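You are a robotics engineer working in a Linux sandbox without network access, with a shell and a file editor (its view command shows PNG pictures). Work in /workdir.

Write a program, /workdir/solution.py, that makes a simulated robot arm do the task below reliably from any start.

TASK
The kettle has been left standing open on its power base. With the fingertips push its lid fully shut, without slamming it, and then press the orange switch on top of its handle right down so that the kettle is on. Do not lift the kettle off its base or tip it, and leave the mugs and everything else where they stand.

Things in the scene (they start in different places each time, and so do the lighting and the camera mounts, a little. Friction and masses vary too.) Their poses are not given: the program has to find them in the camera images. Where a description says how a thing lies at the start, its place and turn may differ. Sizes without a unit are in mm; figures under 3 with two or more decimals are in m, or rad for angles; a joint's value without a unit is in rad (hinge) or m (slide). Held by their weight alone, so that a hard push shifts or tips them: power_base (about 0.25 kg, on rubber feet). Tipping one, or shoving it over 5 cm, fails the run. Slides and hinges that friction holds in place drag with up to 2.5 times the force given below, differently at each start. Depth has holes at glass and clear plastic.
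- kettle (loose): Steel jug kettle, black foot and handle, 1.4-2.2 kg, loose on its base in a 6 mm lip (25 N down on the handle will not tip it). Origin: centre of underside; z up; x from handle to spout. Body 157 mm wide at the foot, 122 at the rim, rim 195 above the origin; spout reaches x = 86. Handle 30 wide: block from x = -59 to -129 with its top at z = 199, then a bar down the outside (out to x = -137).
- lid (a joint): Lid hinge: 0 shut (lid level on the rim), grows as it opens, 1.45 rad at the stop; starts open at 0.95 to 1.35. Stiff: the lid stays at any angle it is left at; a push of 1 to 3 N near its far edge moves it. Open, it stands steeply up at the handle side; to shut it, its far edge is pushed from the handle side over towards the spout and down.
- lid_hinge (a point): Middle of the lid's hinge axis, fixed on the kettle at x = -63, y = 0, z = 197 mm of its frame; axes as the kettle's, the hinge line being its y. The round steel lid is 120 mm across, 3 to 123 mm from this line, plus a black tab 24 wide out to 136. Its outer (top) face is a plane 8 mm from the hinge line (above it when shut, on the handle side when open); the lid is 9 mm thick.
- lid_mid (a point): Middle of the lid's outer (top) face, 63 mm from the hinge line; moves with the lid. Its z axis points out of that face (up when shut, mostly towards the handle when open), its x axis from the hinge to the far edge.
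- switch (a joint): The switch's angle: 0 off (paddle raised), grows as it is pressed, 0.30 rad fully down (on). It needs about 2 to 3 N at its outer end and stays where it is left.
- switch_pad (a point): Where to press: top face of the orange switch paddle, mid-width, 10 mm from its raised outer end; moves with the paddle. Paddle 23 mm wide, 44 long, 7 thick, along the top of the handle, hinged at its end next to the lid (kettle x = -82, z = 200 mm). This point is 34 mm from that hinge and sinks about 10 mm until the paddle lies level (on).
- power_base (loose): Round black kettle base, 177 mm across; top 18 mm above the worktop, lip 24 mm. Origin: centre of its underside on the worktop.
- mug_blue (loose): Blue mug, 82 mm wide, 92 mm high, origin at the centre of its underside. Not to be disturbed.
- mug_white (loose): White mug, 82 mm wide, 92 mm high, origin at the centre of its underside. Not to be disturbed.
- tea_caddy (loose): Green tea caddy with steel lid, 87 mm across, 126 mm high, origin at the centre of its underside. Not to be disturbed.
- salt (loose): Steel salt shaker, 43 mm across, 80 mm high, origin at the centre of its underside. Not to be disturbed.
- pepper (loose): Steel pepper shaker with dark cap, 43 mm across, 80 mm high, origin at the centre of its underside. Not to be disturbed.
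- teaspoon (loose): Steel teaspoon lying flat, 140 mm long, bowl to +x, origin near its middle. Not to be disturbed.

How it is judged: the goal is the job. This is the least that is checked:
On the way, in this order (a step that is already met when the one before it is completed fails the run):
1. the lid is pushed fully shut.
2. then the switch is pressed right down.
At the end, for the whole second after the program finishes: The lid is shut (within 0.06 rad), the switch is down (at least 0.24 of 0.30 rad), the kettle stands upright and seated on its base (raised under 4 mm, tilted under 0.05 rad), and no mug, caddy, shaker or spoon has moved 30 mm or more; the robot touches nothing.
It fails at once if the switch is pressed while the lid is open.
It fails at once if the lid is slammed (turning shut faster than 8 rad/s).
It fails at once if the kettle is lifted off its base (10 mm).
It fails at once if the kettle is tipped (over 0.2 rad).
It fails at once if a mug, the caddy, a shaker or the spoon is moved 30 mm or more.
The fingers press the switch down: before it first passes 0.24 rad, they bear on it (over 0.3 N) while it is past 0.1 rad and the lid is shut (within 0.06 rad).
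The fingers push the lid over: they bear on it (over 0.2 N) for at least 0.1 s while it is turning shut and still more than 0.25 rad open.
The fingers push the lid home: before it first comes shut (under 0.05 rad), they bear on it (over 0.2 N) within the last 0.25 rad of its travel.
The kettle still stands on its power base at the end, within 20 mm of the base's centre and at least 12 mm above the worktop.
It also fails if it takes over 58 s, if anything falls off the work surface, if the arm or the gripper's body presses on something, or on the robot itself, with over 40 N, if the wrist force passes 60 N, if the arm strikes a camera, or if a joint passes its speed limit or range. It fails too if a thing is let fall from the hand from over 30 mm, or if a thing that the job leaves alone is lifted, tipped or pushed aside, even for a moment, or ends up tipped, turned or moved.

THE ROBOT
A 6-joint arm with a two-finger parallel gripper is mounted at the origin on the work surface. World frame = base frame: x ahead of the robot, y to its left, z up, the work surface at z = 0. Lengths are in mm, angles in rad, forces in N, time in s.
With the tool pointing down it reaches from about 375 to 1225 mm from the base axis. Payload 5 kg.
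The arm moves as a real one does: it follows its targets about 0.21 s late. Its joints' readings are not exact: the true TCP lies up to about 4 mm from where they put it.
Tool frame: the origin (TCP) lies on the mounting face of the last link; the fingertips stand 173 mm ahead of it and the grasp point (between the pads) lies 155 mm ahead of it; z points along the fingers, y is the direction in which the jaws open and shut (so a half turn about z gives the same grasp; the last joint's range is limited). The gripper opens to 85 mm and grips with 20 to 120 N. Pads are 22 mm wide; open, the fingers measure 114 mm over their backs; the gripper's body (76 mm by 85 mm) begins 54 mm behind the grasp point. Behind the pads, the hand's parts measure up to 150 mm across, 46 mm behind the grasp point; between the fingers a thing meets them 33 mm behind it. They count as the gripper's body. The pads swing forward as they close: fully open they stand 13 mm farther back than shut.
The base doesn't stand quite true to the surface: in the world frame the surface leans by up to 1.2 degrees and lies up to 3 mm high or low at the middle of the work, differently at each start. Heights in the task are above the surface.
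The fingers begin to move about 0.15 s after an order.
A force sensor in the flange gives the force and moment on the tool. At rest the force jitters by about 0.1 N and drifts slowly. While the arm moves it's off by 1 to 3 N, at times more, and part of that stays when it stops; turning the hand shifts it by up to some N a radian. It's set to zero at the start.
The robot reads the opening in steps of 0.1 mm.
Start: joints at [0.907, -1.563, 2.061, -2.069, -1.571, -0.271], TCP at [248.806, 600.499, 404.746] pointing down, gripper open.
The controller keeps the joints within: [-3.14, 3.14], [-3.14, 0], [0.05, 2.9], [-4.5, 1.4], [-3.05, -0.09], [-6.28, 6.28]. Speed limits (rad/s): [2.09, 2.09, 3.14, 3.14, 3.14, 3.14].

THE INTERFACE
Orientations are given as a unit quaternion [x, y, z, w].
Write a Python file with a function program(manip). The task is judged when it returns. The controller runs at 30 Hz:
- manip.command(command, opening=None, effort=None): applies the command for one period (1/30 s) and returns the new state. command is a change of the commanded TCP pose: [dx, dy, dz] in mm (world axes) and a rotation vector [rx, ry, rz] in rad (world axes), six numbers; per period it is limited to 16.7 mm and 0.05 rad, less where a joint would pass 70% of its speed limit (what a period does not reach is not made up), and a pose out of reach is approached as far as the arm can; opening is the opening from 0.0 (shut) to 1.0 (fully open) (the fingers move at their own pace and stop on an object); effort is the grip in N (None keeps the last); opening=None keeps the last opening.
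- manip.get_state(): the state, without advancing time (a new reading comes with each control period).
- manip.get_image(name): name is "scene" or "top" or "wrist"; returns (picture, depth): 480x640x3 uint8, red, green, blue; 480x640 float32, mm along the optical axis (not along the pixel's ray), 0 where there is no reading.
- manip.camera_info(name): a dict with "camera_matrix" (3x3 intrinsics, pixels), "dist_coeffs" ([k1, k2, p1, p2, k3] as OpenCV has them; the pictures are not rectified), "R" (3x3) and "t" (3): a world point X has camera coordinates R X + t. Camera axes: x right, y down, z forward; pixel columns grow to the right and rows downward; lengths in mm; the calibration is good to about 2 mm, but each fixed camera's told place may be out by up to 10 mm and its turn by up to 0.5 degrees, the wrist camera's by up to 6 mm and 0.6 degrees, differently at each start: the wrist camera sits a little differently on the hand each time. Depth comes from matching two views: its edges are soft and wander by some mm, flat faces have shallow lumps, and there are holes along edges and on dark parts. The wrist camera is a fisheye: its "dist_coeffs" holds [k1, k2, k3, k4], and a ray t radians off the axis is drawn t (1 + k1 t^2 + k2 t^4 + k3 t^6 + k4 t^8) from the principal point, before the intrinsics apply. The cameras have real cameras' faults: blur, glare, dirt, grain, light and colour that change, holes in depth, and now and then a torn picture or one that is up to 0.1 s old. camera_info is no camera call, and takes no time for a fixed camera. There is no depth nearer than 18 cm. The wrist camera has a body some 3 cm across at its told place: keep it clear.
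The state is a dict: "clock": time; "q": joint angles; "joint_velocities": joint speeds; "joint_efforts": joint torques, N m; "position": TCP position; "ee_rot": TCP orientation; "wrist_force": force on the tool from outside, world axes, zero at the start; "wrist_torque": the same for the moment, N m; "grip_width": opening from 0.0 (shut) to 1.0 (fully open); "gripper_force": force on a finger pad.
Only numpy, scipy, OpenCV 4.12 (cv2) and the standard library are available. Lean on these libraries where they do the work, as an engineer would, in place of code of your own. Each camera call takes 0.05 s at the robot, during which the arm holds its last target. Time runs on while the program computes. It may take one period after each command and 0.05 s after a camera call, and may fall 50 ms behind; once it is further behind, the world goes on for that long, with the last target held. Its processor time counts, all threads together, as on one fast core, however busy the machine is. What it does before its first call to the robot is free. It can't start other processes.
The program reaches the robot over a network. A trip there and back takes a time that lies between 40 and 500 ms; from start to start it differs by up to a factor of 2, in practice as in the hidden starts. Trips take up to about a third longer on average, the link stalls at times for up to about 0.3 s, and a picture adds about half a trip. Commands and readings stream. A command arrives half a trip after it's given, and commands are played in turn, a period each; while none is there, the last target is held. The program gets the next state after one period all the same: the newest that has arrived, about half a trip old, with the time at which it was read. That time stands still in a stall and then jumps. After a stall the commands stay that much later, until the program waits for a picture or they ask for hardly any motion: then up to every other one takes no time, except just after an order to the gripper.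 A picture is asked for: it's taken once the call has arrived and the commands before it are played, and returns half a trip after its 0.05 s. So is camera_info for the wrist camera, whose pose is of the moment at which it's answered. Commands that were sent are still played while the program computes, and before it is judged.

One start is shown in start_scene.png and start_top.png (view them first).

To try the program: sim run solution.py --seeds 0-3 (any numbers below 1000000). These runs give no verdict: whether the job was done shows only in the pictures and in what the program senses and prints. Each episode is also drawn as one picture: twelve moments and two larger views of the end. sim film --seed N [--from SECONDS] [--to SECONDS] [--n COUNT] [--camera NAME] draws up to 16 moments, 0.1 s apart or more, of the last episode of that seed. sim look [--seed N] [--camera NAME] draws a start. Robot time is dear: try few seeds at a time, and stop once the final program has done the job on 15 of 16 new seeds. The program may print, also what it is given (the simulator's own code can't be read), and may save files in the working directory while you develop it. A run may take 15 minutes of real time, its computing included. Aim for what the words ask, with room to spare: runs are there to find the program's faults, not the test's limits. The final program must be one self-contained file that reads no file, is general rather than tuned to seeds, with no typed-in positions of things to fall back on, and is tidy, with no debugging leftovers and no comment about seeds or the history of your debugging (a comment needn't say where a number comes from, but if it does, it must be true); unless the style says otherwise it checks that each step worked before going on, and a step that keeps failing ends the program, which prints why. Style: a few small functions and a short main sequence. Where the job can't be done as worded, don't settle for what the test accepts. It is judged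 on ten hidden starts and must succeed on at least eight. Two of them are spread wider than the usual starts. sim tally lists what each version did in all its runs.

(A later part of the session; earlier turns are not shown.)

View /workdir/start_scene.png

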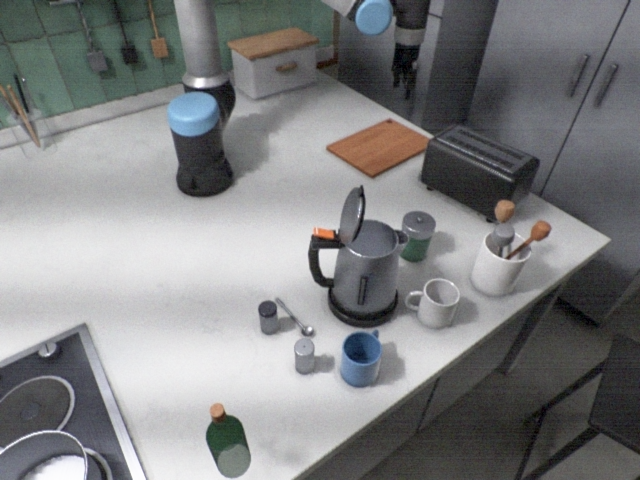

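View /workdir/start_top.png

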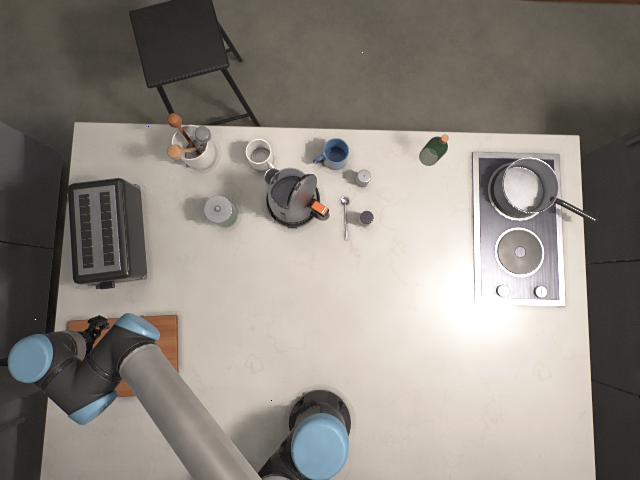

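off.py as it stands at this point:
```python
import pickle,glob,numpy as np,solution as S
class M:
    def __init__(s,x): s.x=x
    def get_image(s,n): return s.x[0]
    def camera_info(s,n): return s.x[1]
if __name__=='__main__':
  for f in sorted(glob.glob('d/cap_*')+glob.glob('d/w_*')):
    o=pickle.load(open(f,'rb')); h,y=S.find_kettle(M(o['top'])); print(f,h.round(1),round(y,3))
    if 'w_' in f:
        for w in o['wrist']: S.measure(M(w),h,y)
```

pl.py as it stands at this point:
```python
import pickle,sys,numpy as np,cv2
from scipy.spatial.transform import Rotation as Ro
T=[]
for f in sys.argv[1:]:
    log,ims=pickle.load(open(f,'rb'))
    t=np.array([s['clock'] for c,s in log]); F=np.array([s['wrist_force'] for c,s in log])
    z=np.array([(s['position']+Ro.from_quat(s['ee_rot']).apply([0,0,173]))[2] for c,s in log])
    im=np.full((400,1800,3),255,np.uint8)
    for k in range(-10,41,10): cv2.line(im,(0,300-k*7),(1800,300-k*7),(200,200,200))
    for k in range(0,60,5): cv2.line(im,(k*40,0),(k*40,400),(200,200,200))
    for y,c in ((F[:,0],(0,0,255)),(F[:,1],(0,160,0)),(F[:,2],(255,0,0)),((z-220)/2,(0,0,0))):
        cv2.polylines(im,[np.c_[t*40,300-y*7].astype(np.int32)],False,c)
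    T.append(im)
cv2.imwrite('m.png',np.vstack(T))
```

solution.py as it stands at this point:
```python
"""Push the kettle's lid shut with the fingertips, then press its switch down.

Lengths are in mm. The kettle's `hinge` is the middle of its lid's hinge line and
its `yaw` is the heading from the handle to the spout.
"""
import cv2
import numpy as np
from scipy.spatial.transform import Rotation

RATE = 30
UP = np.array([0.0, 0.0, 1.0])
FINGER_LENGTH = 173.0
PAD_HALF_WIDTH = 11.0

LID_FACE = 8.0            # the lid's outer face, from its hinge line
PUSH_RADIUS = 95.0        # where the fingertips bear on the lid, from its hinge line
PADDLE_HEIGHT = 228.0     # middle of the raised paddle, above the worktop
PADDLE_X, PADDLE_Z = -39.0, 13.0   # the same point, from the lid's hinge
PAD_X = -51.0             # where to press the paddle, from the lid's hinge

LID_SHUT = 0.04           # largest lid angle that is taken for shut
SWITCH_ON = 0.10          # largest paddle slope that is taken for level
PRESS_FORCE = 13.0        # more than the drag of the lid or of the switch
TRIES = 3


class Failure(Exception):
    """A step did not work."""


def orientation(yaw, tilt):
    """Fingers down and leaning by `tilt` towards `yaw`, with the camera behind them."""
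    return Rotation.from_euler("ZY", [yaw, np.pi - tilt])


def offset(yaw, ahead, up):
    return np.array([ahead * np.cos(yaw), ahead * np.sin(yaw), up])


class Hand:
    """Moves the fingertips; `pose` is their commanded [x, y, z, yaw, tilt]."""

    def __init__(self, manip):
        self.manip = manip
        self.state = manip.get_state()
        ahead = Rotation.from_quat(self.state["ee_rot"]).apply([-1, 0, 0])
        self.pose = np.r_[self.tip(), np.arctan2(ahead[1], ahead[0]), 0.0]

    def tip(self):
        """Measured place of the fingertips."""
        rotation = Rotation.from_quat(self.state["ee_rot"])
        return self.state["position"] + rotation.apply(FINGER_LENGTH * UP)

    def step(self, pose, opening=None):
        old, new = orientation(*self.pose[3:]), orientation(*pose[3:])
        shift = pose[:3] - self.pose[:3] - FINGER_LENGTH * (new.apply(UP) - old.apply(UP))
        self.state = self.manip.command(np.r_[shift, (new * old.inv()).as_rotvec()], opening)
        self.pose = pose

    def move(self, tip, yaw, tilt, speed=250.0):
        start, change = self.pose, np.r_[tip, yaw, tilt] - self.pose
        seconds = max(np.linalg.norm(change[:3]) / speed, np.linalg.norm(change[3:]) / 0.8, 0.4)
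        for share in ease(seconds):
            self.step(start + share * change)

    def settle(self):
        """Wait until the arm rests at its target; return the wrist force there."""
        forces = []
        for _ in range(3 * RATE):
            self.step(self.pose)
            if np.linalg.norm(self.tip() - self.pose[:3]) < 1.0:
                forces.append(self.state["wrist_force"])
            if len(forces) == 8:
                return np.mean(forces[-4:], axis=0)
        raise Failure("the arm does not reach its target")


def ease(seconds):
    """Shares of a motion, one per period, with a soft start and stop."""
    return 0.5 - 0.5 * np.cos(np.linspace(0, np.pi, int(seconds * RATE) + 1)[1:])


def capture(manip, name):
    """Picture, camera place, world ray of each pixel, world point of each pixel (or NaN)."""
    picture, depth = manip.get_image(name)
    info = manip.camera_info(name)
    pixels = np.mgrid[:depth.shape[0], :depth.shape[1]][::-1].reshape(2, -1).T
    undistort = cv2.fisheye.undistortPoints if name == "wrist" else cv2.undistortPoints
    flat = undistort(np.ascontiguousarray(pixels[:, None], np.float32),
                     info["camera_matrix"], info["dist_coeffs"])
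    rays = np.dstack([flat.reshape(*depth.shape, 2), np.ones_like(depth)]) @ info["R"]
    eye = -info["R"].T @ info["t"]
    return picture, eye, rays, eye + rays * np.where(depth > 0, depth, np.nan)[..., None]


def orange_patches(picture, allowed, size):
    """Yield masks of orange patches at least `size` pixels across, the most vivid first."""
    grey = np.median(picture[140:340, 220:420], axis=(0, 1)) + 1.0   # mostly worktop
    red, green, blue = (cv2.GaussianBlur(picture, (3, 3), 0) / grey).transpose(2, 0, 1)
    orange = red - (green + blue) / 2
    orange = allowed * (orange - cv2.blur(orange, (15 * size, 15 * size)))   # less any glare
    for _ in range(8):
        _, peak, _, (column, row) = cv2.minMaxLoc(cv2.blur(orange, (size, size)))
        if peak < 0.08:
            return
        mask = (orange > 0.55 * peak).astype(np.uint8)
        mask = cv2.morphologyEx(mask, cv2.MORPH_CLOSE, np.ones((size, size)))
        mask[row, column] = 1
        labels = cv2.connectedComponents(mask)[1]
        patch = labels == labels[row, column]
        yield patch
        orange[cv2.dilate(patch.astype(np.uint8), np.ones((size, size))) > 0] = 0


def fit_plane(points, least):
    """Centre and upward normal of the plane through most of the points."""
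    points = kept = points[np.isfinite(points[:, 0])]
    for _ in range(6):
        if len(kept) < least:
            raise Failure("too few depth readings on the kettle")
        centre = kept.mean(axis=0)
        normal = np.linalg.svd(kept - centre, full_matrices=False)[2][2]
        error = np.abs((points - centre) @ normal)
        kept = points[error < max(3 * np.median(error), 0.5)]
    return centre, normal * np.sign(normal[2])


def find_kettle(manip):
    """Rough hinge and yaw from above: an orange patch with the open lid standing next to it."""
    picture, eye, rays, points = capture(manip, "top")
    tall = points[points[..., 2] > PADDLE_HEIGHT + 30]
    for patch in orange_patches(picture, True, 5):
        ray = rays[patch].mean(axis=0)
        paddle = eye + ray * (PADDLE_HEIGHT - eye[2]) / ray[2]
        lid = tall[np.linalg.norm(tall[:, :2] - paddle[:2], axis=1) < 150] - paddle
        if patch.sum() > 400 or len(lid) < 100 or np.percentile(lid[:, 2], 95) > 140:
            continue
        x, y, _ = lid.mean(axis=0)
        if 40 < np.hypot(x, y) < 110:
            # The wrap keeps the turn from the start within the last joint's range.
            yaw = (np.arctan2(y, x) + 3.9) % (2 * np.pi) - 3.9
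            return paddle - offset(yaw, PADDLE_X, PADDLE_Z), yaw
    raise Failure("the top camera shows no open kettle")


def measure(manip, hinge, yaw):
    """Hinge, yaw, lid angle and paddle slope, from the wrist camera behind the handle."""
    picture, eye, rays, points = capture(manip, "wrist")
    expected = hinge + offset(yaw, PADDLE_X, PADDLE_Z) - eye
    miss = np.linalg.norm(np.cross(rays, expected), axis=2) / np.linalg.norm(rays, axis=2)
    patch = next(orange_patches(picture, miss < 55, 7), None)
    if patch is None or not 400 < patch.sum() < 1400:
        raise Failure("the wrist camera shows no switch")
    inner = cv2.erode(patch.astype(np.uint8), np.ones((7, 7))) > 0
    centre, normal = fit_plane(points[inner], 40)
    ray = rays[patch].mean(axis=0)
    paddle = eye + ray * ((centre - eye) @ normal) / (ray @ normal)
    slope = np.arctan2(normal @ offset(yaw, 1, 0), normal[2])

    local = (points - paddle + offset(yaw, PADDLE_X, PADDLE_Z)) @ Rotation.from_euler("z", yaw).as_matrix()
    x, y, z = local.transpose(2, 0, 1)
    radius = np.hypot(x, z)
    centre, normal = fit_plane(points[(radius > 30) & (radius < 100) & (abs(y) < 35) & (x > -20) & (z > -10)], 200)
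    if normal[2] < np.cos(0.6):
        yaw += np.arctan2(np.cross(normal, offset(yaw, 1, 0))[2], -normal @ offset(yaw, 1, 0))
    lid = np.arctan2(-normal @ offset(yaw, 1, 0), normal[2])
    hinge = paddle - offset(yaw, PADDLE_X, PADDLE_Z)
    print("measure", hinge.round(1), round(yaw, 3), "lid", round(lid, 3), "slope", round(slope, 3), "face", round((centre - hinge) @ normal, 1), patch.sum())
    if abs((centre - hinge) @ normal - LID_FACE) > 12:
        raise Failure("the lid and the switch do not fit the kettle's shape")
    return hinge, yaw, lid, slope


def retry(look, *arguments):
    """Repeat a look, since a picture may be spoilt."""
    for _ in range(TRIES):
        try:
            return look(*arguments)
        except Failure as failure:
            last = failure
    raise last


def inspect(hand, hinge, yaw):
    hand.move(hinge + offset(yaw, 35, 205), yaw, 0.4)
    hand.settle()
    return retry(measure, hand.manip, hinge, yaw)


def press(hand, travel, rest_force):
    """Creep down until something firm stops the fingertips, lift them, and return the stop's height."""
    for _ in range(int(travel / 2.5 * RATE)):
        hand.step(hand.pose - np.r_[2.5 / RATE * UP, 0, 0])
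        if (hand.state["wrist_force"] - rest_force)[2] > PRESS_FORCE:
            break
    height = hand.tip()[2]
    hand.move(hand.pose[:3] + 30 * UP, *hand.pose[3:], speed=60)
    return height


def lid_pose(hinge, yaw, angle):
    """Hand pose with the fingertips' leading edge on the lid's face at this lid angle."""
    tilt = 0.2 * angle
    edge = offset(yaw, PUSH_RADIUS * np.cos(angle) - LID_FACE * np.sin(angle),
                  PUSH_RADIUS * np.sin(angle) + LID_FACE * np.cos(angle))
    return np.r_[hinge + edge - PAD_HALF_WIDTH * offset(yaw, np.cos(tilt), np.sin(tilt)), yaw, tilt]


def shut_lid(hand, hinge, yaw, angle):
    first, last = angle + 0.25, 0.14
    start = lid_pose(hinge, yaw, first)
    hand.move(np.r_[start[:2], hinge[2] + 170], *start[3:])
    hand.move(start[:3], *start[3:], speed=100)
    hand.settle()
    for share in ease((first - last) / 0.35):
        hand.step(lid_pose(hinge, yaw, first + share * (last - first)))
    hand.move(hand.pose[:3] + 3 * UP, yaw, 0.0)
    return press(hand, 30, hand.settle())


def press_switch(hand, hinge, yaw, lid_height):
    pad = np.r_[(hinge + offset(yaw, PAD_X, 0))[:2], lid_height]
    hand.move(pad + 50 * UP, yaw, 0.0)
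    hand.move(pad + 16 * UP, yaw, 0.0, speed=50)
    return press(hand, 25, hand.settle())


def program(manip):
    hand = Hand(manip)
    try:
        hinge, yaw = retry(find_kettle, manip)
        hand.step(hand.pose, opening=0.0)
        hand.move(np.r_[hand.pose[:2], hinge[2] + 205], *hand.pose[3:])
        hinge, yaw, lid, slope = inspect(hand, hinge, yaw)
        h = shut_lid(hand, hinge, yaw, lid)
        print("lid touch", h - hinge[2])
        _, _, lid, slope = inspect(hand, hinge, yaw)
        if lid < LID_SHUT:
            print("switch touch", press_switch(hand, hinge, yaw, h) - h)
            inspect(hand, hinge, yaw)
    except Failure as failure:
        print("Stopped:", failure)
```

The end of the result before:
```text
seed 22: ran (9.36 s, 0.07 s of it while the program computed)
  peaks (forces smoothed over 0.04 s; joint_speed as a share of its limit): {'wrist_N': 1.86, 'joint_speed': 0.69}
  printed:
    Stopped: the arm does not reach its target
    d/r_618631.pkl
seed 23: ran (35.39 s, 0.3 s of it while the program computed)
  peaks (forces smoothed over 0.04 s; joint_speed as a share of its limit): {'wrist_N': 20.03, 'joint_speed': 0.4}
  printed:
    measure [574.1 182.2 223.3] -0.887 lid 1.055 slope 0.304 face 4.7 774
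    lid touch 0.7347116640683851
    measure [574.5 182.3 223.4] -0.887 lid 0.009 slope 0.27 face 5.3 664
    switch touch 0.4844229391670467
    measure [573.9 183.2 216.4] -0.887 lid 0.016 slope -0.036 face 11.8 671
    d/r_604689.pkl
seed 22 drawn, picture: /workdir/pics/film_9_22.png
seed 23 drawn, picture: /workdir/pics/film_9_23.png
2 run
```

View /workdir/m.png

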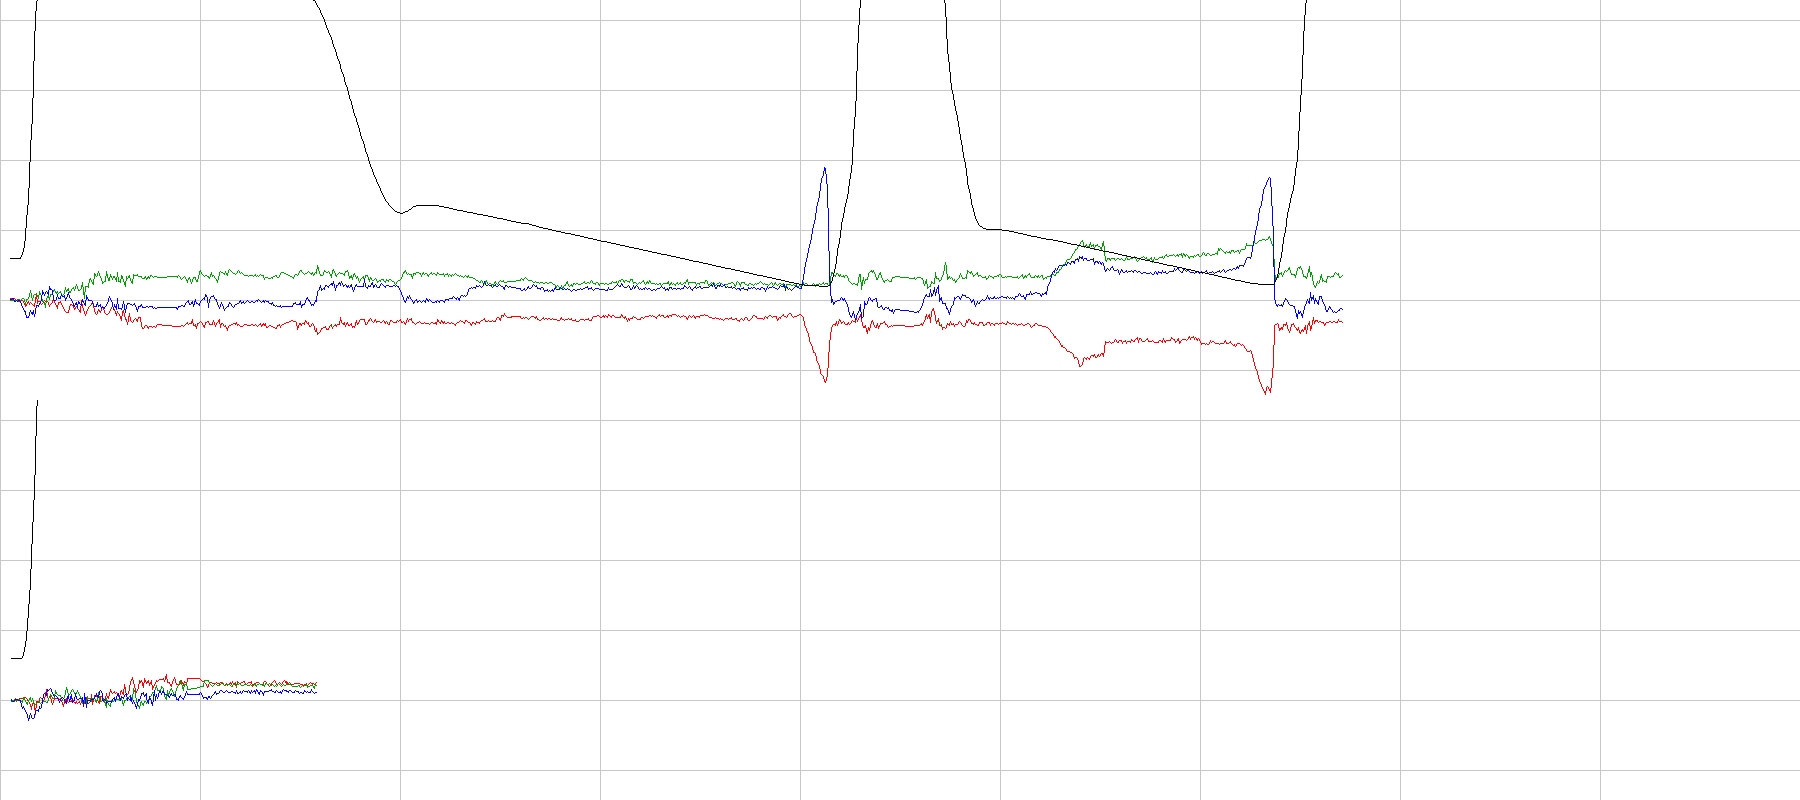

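```bash
cd /workdir; cat > solution.py <<'E'
"""Push the kettle's lid shut with the fingertips, then press its switch down.

Lengths are in mm. The kettle is placed by `hinge`, the middle of its lid's hinge
line, and `yaw`, the heading from its handle to its spout.
"""
from collections import namedtuple

import cv2
import numpy as np
from scipy.spatial.transform import Rotation

RATE = 30
UP = np.array([0.0, 0.0, 1.0])
FINGER_LENGTH = 173.0
PAD_HALF_WIDTH = 11.0

LID_FACE = 8.0                      # the lid's outer face, from its hinge line
PUSH_RADIUS = 95.0                  # where the fingertips bear on the lid, from its hinge line
PADDLE_HEIGHT = 231.0               # middle of the raised paddle, above the worktop
PADDLE_X, PADDLE_Z = -40.0, 16.0    # the same point, from the lid's hinge
PRESS_X = -51.0                     # where to press the paddle, from the lid's hinge
CLEAR_Z = 205.0                     # fingertip height well over the open lid, from its hinge

LID_SHUT = 0.035                    # largest measured lid angle that is taken for shut
SWITCH_ON = 0.08                    # largest measured paddle slope that is taken for level
PRESS_FORCE = 12.0                  # more than the drag of the lid or of the switch
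BUMP_FORCE = 30.0                   # ends any motion but a retreat
TRIES = 3

Kettle = namedtuple("Kettle", "hinge yaw lid_angle paddle_slope")


class Failure(Exception):
    """A step did not work."""


def offset(yaw, ahead, up):
    return np.array([ahead * np.cos(yaw), ahead * np.sin(yaw), up])


def orientation(yaw, tilt):
    """Fingers down and leaning by `tilt` towards `yaw`, with the camera behind them."""
    return Rotation.from_euler("ZY", [yaw, np.pi - tilt])


def ease(seconds):
    """Shares of a motion, one per period, with a soft start and stop."""
    return 0.5 - 0.5 * np.cos(np.linspace(0, np.pi, int(max(seconds, 0.4) * RATE) + 1)[1:])


class Hand:
    """Moves the shut fingertips; `pose` is their commanded [x, y, z, yaw, tilt]."""

    def __init__(self, manip):
        self.manip = manip
        self.state = manip.command(np.zeros(6), opening=0.0)
        ahead = Rotation.from_quat(self.state["ee_rot"]).apply([-1, 0, 0])
        self.pose = np.r_[self.tip(), np.arctan2(ahead[1], ahead[0]), 0.0]

    def tip(self):
        """Measured place of the fingertips."""
        rotation = Rotation.from_quat(self.state["ee_rot"])
        return self.state["position"] + rotation.apply(FINGER_LENGTH * UP)

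    def step(self, pose, guarded=True):
        old, new = orientation(*self.pose[3:]), orientation(*pose[3:])
        shift = pose[:3] - self.pose[:3] - FINGER_LENGTH * (new.apply(UP) - old.apply(UP))
        self.state = self.manip.command(np.r_[shift, (new * old.inv()).as_rotvec()])
        self.pose = pose
        if guarded and np.linalg.norm(self.state["wrist_force"]) > BUMP_FORCE:
            self.lift(30)
            raise Failure("the hand bumped into something")

    def move(self, tip, yaw, tilt, speed=230.0):
        """Go to a pose, curving round the robot's base so as not to pass close to it."""
        start, goal = (np.r_[np.hypot(p[0], p[1]), np.arctan2(p[1], p[0]), p[2:]]
                       for p in (self.pose, np.r_[tip, yaw, tilt]))
        distance, turn = np.linalg.norm(tip - self.pose[:3]), np.linalg.norm((goal - start)[3:])
        for share in ease(max(distance / speed, turn / 0.75)):
            radius, bearing, height, *angles = start + share * (goal - start)
            self.step(np.r_[offset(bearing, radius, height), angles])

    def lift(self, height):
        start = self.pose
        for share in ease(height / 200):
            self.step(start + np.r_[share * height * UP, 0, 0], guarded=False)

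    def settle(self):
        """Wait until the arm rests at its target; return the wrist force there."""
        forces = []
        for _ in range(3 * RATE):
            self.step(self.pose)
            if np.linalg.norm(self.tip() - self.pose[:3]) < 1.0:
                forces.append(self.state["wrist_force"])
            if len(forces) == 8:
                return np.mean(forces[-4:], axis=0)
        raise Failure("the arm does not reach its target")

    def press(self, stop, doubt):
        """Go down to a firm stop within `doubt` of the height `stop`, let go, return its height."""
        rest, clock = self.settle(), None
        while self.state["wrist_force"][2] - rest[2] < PRESS_FORCE:
            if self.pose[2] < stop - doubt - 5:
                self.lift(40)
                raise Failure("the fingertips met no stop")
            speed = 6.0 if self.pose[2] > stop + doubt else 2.0
            fresh, clock = self.state["clock"] != clock, self.state["clock"]
            self.step(self.pose - np.r_[fresh * speed / RATE * UP, 0, 0])   # waits out link stalls
        height = self.tip()[2]
        self.lift(30)
        return height


def capture(manip, name):
    """Picture, camera place, and each pixel's world ray and world point (NaN without depth)."""
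    picture, depth = manip.get_image(name)
    info = manip.camera_info(name)
    pixels = np.dstack(np.indices(depth.shape, np.float32)[::-1]).reshape(-1, 1, 2)
    undistort = cv2.fisheye.undistortPoints if name == "wrist" else cv2.undistortPoints
    flat = undistort(pixels, info["camera_matrix"], info["dist_coeffs"])
    rays = np.dstack([flat.reshape(*depth.shape, 2), np.ones_like(depth)]) @ info["R"]
    eye = -info["R"].T @ info["t"]
    return picture, eye, rays, eye + rays * np.where(depth > 0, depth, np.nan)[..., None]


def orange_patches(picture, allowed, size):
    """Yield masks of orange patches some `size` pixels or more across, the most vivid first."""
    grey = np.median(picture[140:340, 220:420], axis=(0, 1)) + 1.0   # white balance
    red, green, blue = (cv2.GaussianBlur(picture, (3, 3), 0) / grey).transpose(2, 0, 1)
    orange = red - (green + blue) / 2
    orange = allowed * (orange - cv2.blur(orange, (15 * size, 15 * size)))   # less any glare
    kernel = np.ones((size, size))
    for _ in range(8):
        _, peak, _, (column, row) = cv2.minMaxLoc(cv2.blur(orange, kernel.shape))
        if peak < 0.08:
            return
        mask = cv2.morphologyEx((orange > 0.55 * peak).astype(np.uint8), cv2.MORPH_CLOSE, kernel)
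        mask[row, column] = 1
        labels = cv2.connectedComponents(mask)[1]
        patch = labels == labels[row, column]
        yield patch
        orange[cv2.dilate(patch.astype(np.uint8), kernel) > 0] = 0


def fit_plane(points, what):
    """Centre and upward normal of the plane through most of the points."""
    points = kept = points[np.isfinite(points[:, 0])]
    for _ in range(6):
        if len(kept) < 40:
            raise Failure(f"too few depth readings on the {what}")
        centre = kept.mean(axis=0)
        normal = np.linalg.eigh(np.cov(kept.T))[1][:, 0]
        error = np.abs((points - centre) @ normal)
        kept = points[error < max(3 * np.median(error), 0.5)]
    return centre, normal * np.sign(normal[2])


def find_kettle(manip):
    """Rough place from the top camera: an orange patch with the open lid standing next to it."""
    picture, eye, rays, points = capture(manip, "top")
    tall = points[points[..., 2] > PADDLE_HEIGHT + 27]
    for patch in orange_patches(picture, True, 5):
        ray = rays[patch].mean(axis=0)
        paddle = eye + ray * (PADDLE_HEIGHT - eye[2]) / ray[2]
        lid = tall[np.linalg.norm(tall[:, :2] - paddle[:2], axis=1) < 150] - paddle
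        if not 50 < patch.sum() < 300 or len(lid) < 60 or np.percentile(lid[:, 2], 95) > 140:
            continue
        x, y, _ = lid.mean(axis=0)
        if 35 < np.hypot(x, y) < 110:
            # This wrap keeps the turn from the start within the last joint's range.
            yaw = (np.arctan2(y, x) + 3.9) % (2 * np.pi) - 3.9
            return Kettle(paddle - offset(yaw, PADDLE_X, PADDLE_Z), yaw, None, None)
    raise Failure("the top camera shows no open kettle")


def measure_kettle(manip, guess):
    """The kettle's place and state, from the wrist camera above its handle."""
    picture, eye, rays, points = capture(manip, "wrist")
    yaw = guess.yaw
    to_paddle = offset(yaw, PADDLE_X, PADDLE_Z)
    miss = np.linalg.norm(np.cross(rays, guess.hinge + to_paddle - eye), axis=2)
    patch = next(orange_patches(picture, miss < 55 * np.linalg.norm(rays, axis=2), 7), None)
    if patch is None or not 350 < patch.sum() < 1200:
        raise Failure("the wrist camera shows no switch")
    inner = cv2.erode(patch.astype(np.uint8), np.ones((5, 5))) > 0
    centre, paddle_normal = fit_plane(points[inner], "switch")
    ray = rays[patch].mean(axis=0)
    paddle = eye + ray * ((centre - eye) @ paddle_normal) / (ray @ paddle_normal)

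    local = (points - paddle + to_paddle) @ Rotation.from_euler("z", yaw).as_matrix()
    x, y, z = local.transpose(2, 0, 1)
    on_lid = (abs(np.hypot(x, z) - 65) < 40) & (abs(y) < 35) & (x > -20) & (z > -10)
    lid_centre, lid_normal = fit_plane(points[on_lid], "lid")
    on_worktop = (abs(points[..., 2]) < 25) & (np.hypot(x, y) < 350)
    _, level = fit_plane(points[on_worktop][::5], "worktop")

    if lid_normal[2] < np.cos(0.6):   # a steep lid faces the handle, which gives the yaw
        facing = np.arctan2(-lid_normal[1], -lid_normal[0])
        yaw += (facing - yaw + np.pi) % (2 * np.pi) - np.pi
    hinge = paddle - offset(yaw, PADDLE_X, PADDLE_Z)
    if abs((lid_centre - hinge) @ lid_normal - LID_FACE) > 12 or abs(yaw - guess.yaw) > 0.6:
        raise Failure("the lid and the switch do not fit the kettle's shape")
    lid, slope, lean = (np.arctan2(normal @ offset(yaw, 1, 0), normal[2])
                        for normal in (lid_normal, paddle_normal, level))
    return Kettle(hinge, yaw, lean - lid, slope - lean)


def retry(look, *arguments):
    """Repeat a look that fails, since a picture may be spoilt."""
    for _ in range(TRIES - 1):
        try:
            return look(*arguments)
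        except Failure as failure:
            print("Looking again:", failure)
    return look(*arguments)


def inspect(hand, kettle):
    """Bring the wrist camera over the handle and measure the kettle."""
    hand.move(kettle.hinge + offset(kettle.yaw, 35, CLEAR_Z), kettle.yaw, 0.4)
    hand.settle()
    return retry(measure_kettle, hand.manip, kettle)


def lid_pose(kettle, angle):
    """Hand pose with the fingertips' leading edge on the lid's face at this lid angle."""
    tilt, cos, sin = 0.2 * angle, np.cos(angle), np.sin(angle)
    ahead = PUSH_RADIUS * cos - LID_FACE * sin - PAD_HALF_WIDTH * np.cos(tilt)
    up = PUSH_RADIUS * sin + LID_FACE * cos - PAD_HALF_WIDTH * np.sin(tilt)
    return np.r_[kettle.hinge + offset(kettle.yaw, ahead, up), kettle.yaw, tilt]


def shut_lid(hand, kettle):
    """Sweep the lid over and press it home; return the height at which it stopped."""
    for _ in range(TRIES):
        first, last = max(kettle.lid_angle, 0.0) + 0.25, 0.16
        start = lid_pose(kettle, first)
        hand.move(np.r_[start[:2], kettle.hinge[2] + 170], *start[3:])
        hand.move(start[:3], *start[3:], speed=100)
        for share in ease((first - last) / 0.35):
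            hand.step(lid_pose(kettle, first + share * (last - first)))
        hand.move(hand.pose[:3] + 3 * UP, kettle.yaw, 0.0)
        height = hand.press(kettle.hinge[2] + LID_FACE, doubt=11)
        kettle = inspect(hand, kettle)
        print(f"Lid pushed: its angle is {kettle.lid_angle:.3f} rad")
        if kettle.lid_angle < LID_SHUT:
            return height
    raise Failure("the lid does not shut")


def press_switch(hand, kettle, lid_height):
    """Press the paddle to its stop, which is about level with the shut lid."""
    pad = np.r_[(kettle.hinge + offset(kettle.yaw, PRESS_X, 0))[:2], lid_height]
    for _ in range(TRIES):
        hand.move(pad + 50 * UP, kettle.yaw, 0.0)
        hand.move(pad + 21 * UP, kettle.yaw, 0.0, speed=50)
        hand.press(lid_height, doubt=6)
        slope = inspect(hand, kettle).paddle_slope
        print(f"Switch pressed: its slope is {slope:.3f} rad")
        if slope < SWITCH_ON:
            return
    raise Failure("the switch does not stay down")


def program(manip):
    hand = Hand(manip)
    try:
        kettle = retry(find_kettle, manip)
        hand.lift(kettle.hinge[2] + CLEAR_Z - hand.pose[2])
        kettle = inspect(hand, kettle)
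        lid_height = shut_lid(hand, kettle)
        press_switch(hand, kettle, lid_height)
        print("Done: the lid is shut and the kettle is on.")
    except Failure as failure:
        print("Stopped:", failure)
E
cat >> wrap.txt <<'E'
_mk=measure_kettle
def measure_kettle(m,g):
    k=_mk(m,g); print('  meas',k.hinge.round(1),np.round(k[1:],3),'guess',g.hinge.round(0),round(g.yaw,2)); return k
_pr=Hand.press
def _p(s,stop,doubt):
    h=_pr(s,stop,doubt); print('  stop err %.1f t %.1f'%(h-stop,s.state['clock'])); return h
Hand.press=_p
E
python3 - <<'E'
import pickle,glob,numpy as np,solution as S
from off import M
for f in sorted(glob.glob('d/r_*')):
    log,ims=pickle.load(open(f,'rb')); k=S.find_kettle(M(ims[0][1:])); print(k)
    for i in ims[1:]: print(S.measure_kettle(M(i[1:]),k))
    t=np.array([s['clock'] for c,s in log]); print((np.diff(t)==0).mean())
E
rm d/r_*; cat solution.py wrap.txt > dbg.py; sim run dbg.py --seeds 20-22; python3 pl.py d/r_*
```

View /workdir/m.png

```text
Kettle(hinge=array([572.6737309 , 169.66970046, 215.        ]), yaw=np.float64(-0.905977793845469), lid_angle=None, paddle_slope=None)
Kettle(hinge=array([574.7246427 , 181.40350002, 220.17582764]), yaw=np.float64(-0.8867130326605506), lid_angle=np.float64(1.0381163593018432), paddle_slope=np.float64(0.31955238818600973))
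Kettle(hinge=array([574.54036819, 181.06126747, 220.24453739]), yaw=np.float64(-0.905977793845469), lid_angle=np.float64(-0.0065556592951642005), paddle_slope=np.float64(0.294927978550094))
Kettle(hinge=array([573.91697307, 181.89899492, 213.34855882]), yaw=np.float64(-0.905977793845469), lid_angle=np.float64(0.0007753721427086017), paddle_slope=np.float64(-0.004224476361000554))
0.011305241521068859
Kettle(hinge=array([433.16504643, -89.37881832, 215.        ]), yaw=np.float64(1.132082845096273), lid_angle=None, paddle_slope=None)
0.03056768558951965
seed 20: ran (33.58 s, 0.28 s of it while the program computed)
  peaks (forces smoothed over 0.04 s; joint_speed as a share of its limit): {'wrist_N': 19.53, 'joint_speed': 0.33}
  printed:
      meas [474.3  80.5 215.3] [-1.189  1.342  0.284] guess [476.  70. 215.] -1.09
      stop err -0.9 t 19.5
      meas [474.4  80.7 215.1] [-1.189 -0.005  0.297] guess [474.  81. 215.] -1.19
    Lid pushed: its angle is -0.005 rad
      stop err -0.0 t 30.1
      meas [474.2  81.8 208.2] [-1.189 -0.006 -0.   ] guess [474.  81. 215.] -1.19
    Switch pressed: its slope is -0.000 rad
    Done: the lid is shut and the kettle is on.
    d/r_606934.pkl
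seed 21: ran (31.58 s, 0.28 s of it while the program computed)
  peaks (forces smoothed over 0.04 s; joint_speed as a share of its limit): {'wrist_N': 18.2, 'joint_speed': 0.47}
  printed:
      meas [583.2  49.5 217.4] [-0.22   0.995  0.3  ] guess [594.  55. 215.] -0.25
      stop err -2.8 t 19.7
      meas [583.2  49.4 217.5] [-0.22   0.004  0.278] guess [583.  50. 217.] -0.22
    Lid pushed: its angle is 0.004 rad
      stop err 4.2 t 28.1
      meas [581.9  49.6 210.4] [-0.22  -0.005 -0.015] guess [583.  50. 217.] -0.22
    Switch pressed: its slope is -0.015 rad
    Done: the lid is shut and the kettle is on.
    d/r_643748.pkl
seed 22: ran (32.74 s, 0.28 s of it while the program computed)
  peaks (forces smoothed over 0.04 s; joint_speed as a share of its limit): {'wrist_N': 18.72, 'joint_speed': 0.59}
  printed:
      meas [441.8 -85.9 214.9] [1.071 1.281 0.311] guess [433. -89. 215.] 1.15
      stop err -0.7 t 20.5
      meas [442.6 -84.6 214.3] [ 1.071 -0.002  0.345] guess [442. -86. 215.] 1.07
    Lid pushed: its angle is -0.002 rad
      stop err 3.2 t 29.4
      meas [442.1 -86.2 207.4] [1.071 0.002 0.006] guess [442. -86. 215.] 1.07
    Switch pressed: its slope is 0.006 rad
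    Done: the lid is shut and the kettle is on.
    d/r_618631.pkl
seed 20 drawn, picture: /workdir/pics/film_12_20.png
seed 21 drawn, picture: /workdir/pics/film_12_21.png
seed 22 drawn, picture: /workdir/pics/film_12_22.png
3 run
```

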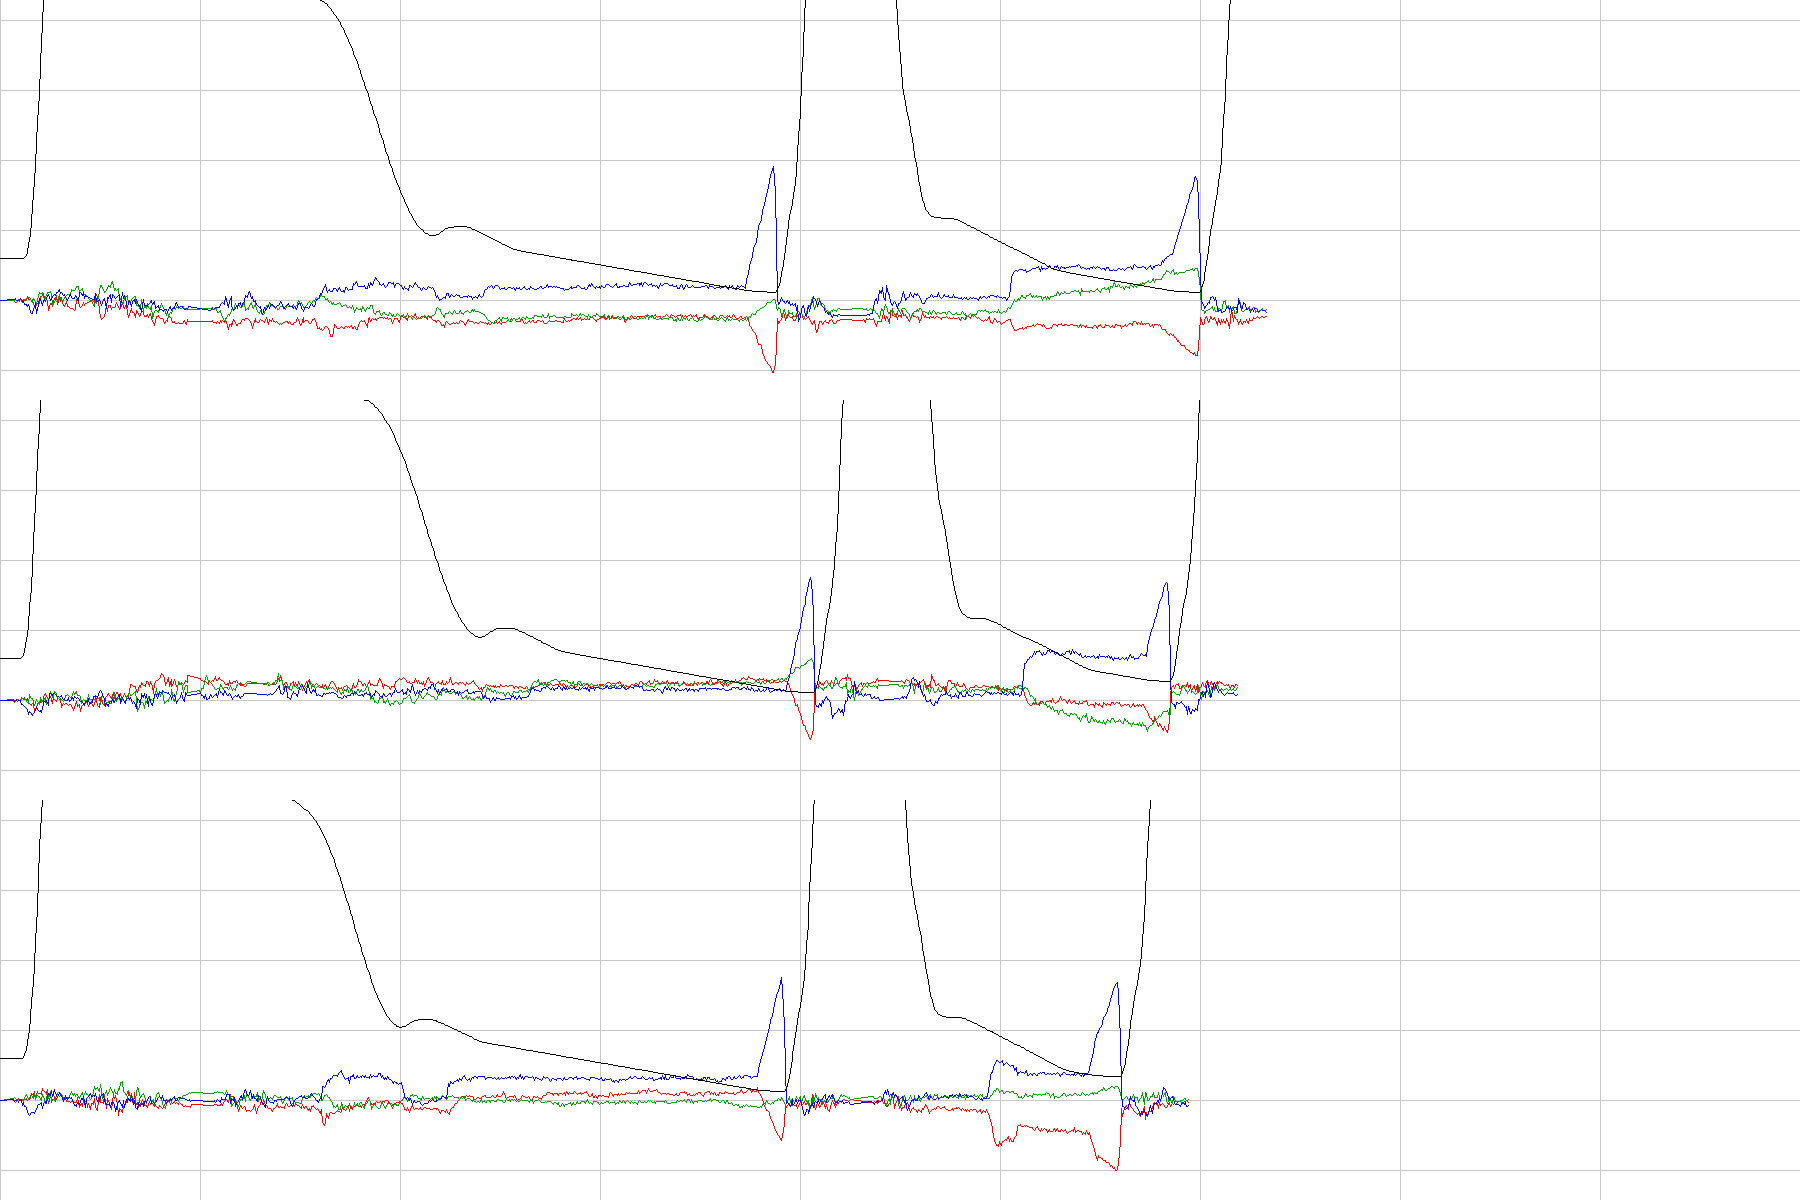

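View /workdir/pics/film_12_22.png

```bash
cd /workdir; sim film --seed 20 --from 6 --to 12 --n 8 --camera scene;  sim film --seed 22 --from 23 --to 29 --n 4 --camera wrist
```

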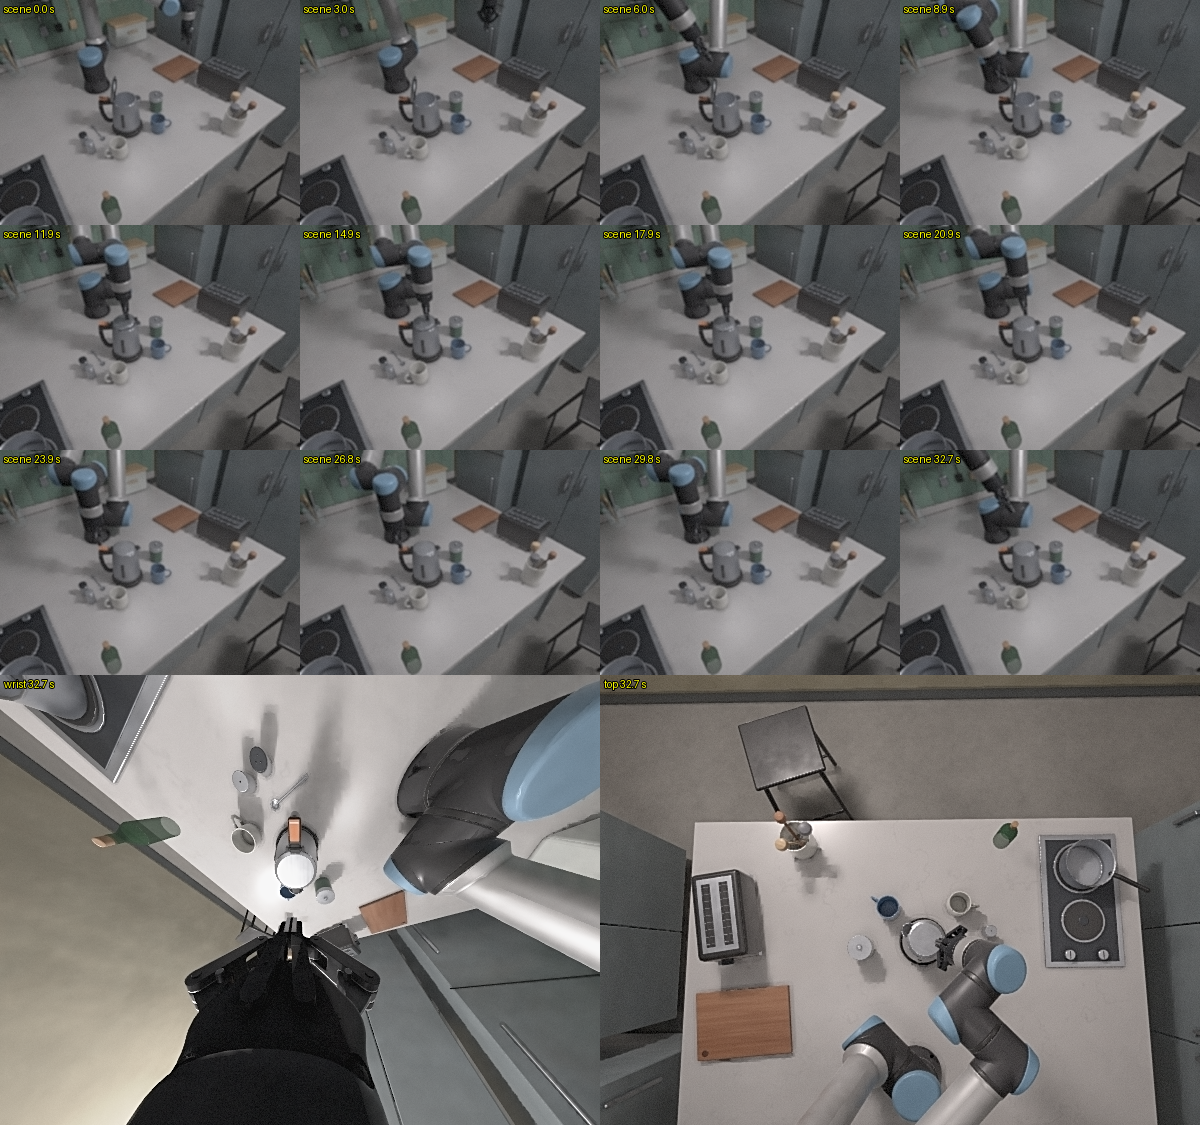

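```text
picture: /workdir/pics/part_0_20.png
picture: /workdir/pics/part_1_22.png
```

View /workdir/pics/part_0_20.png

View /workdir/pics/part_1_22.png

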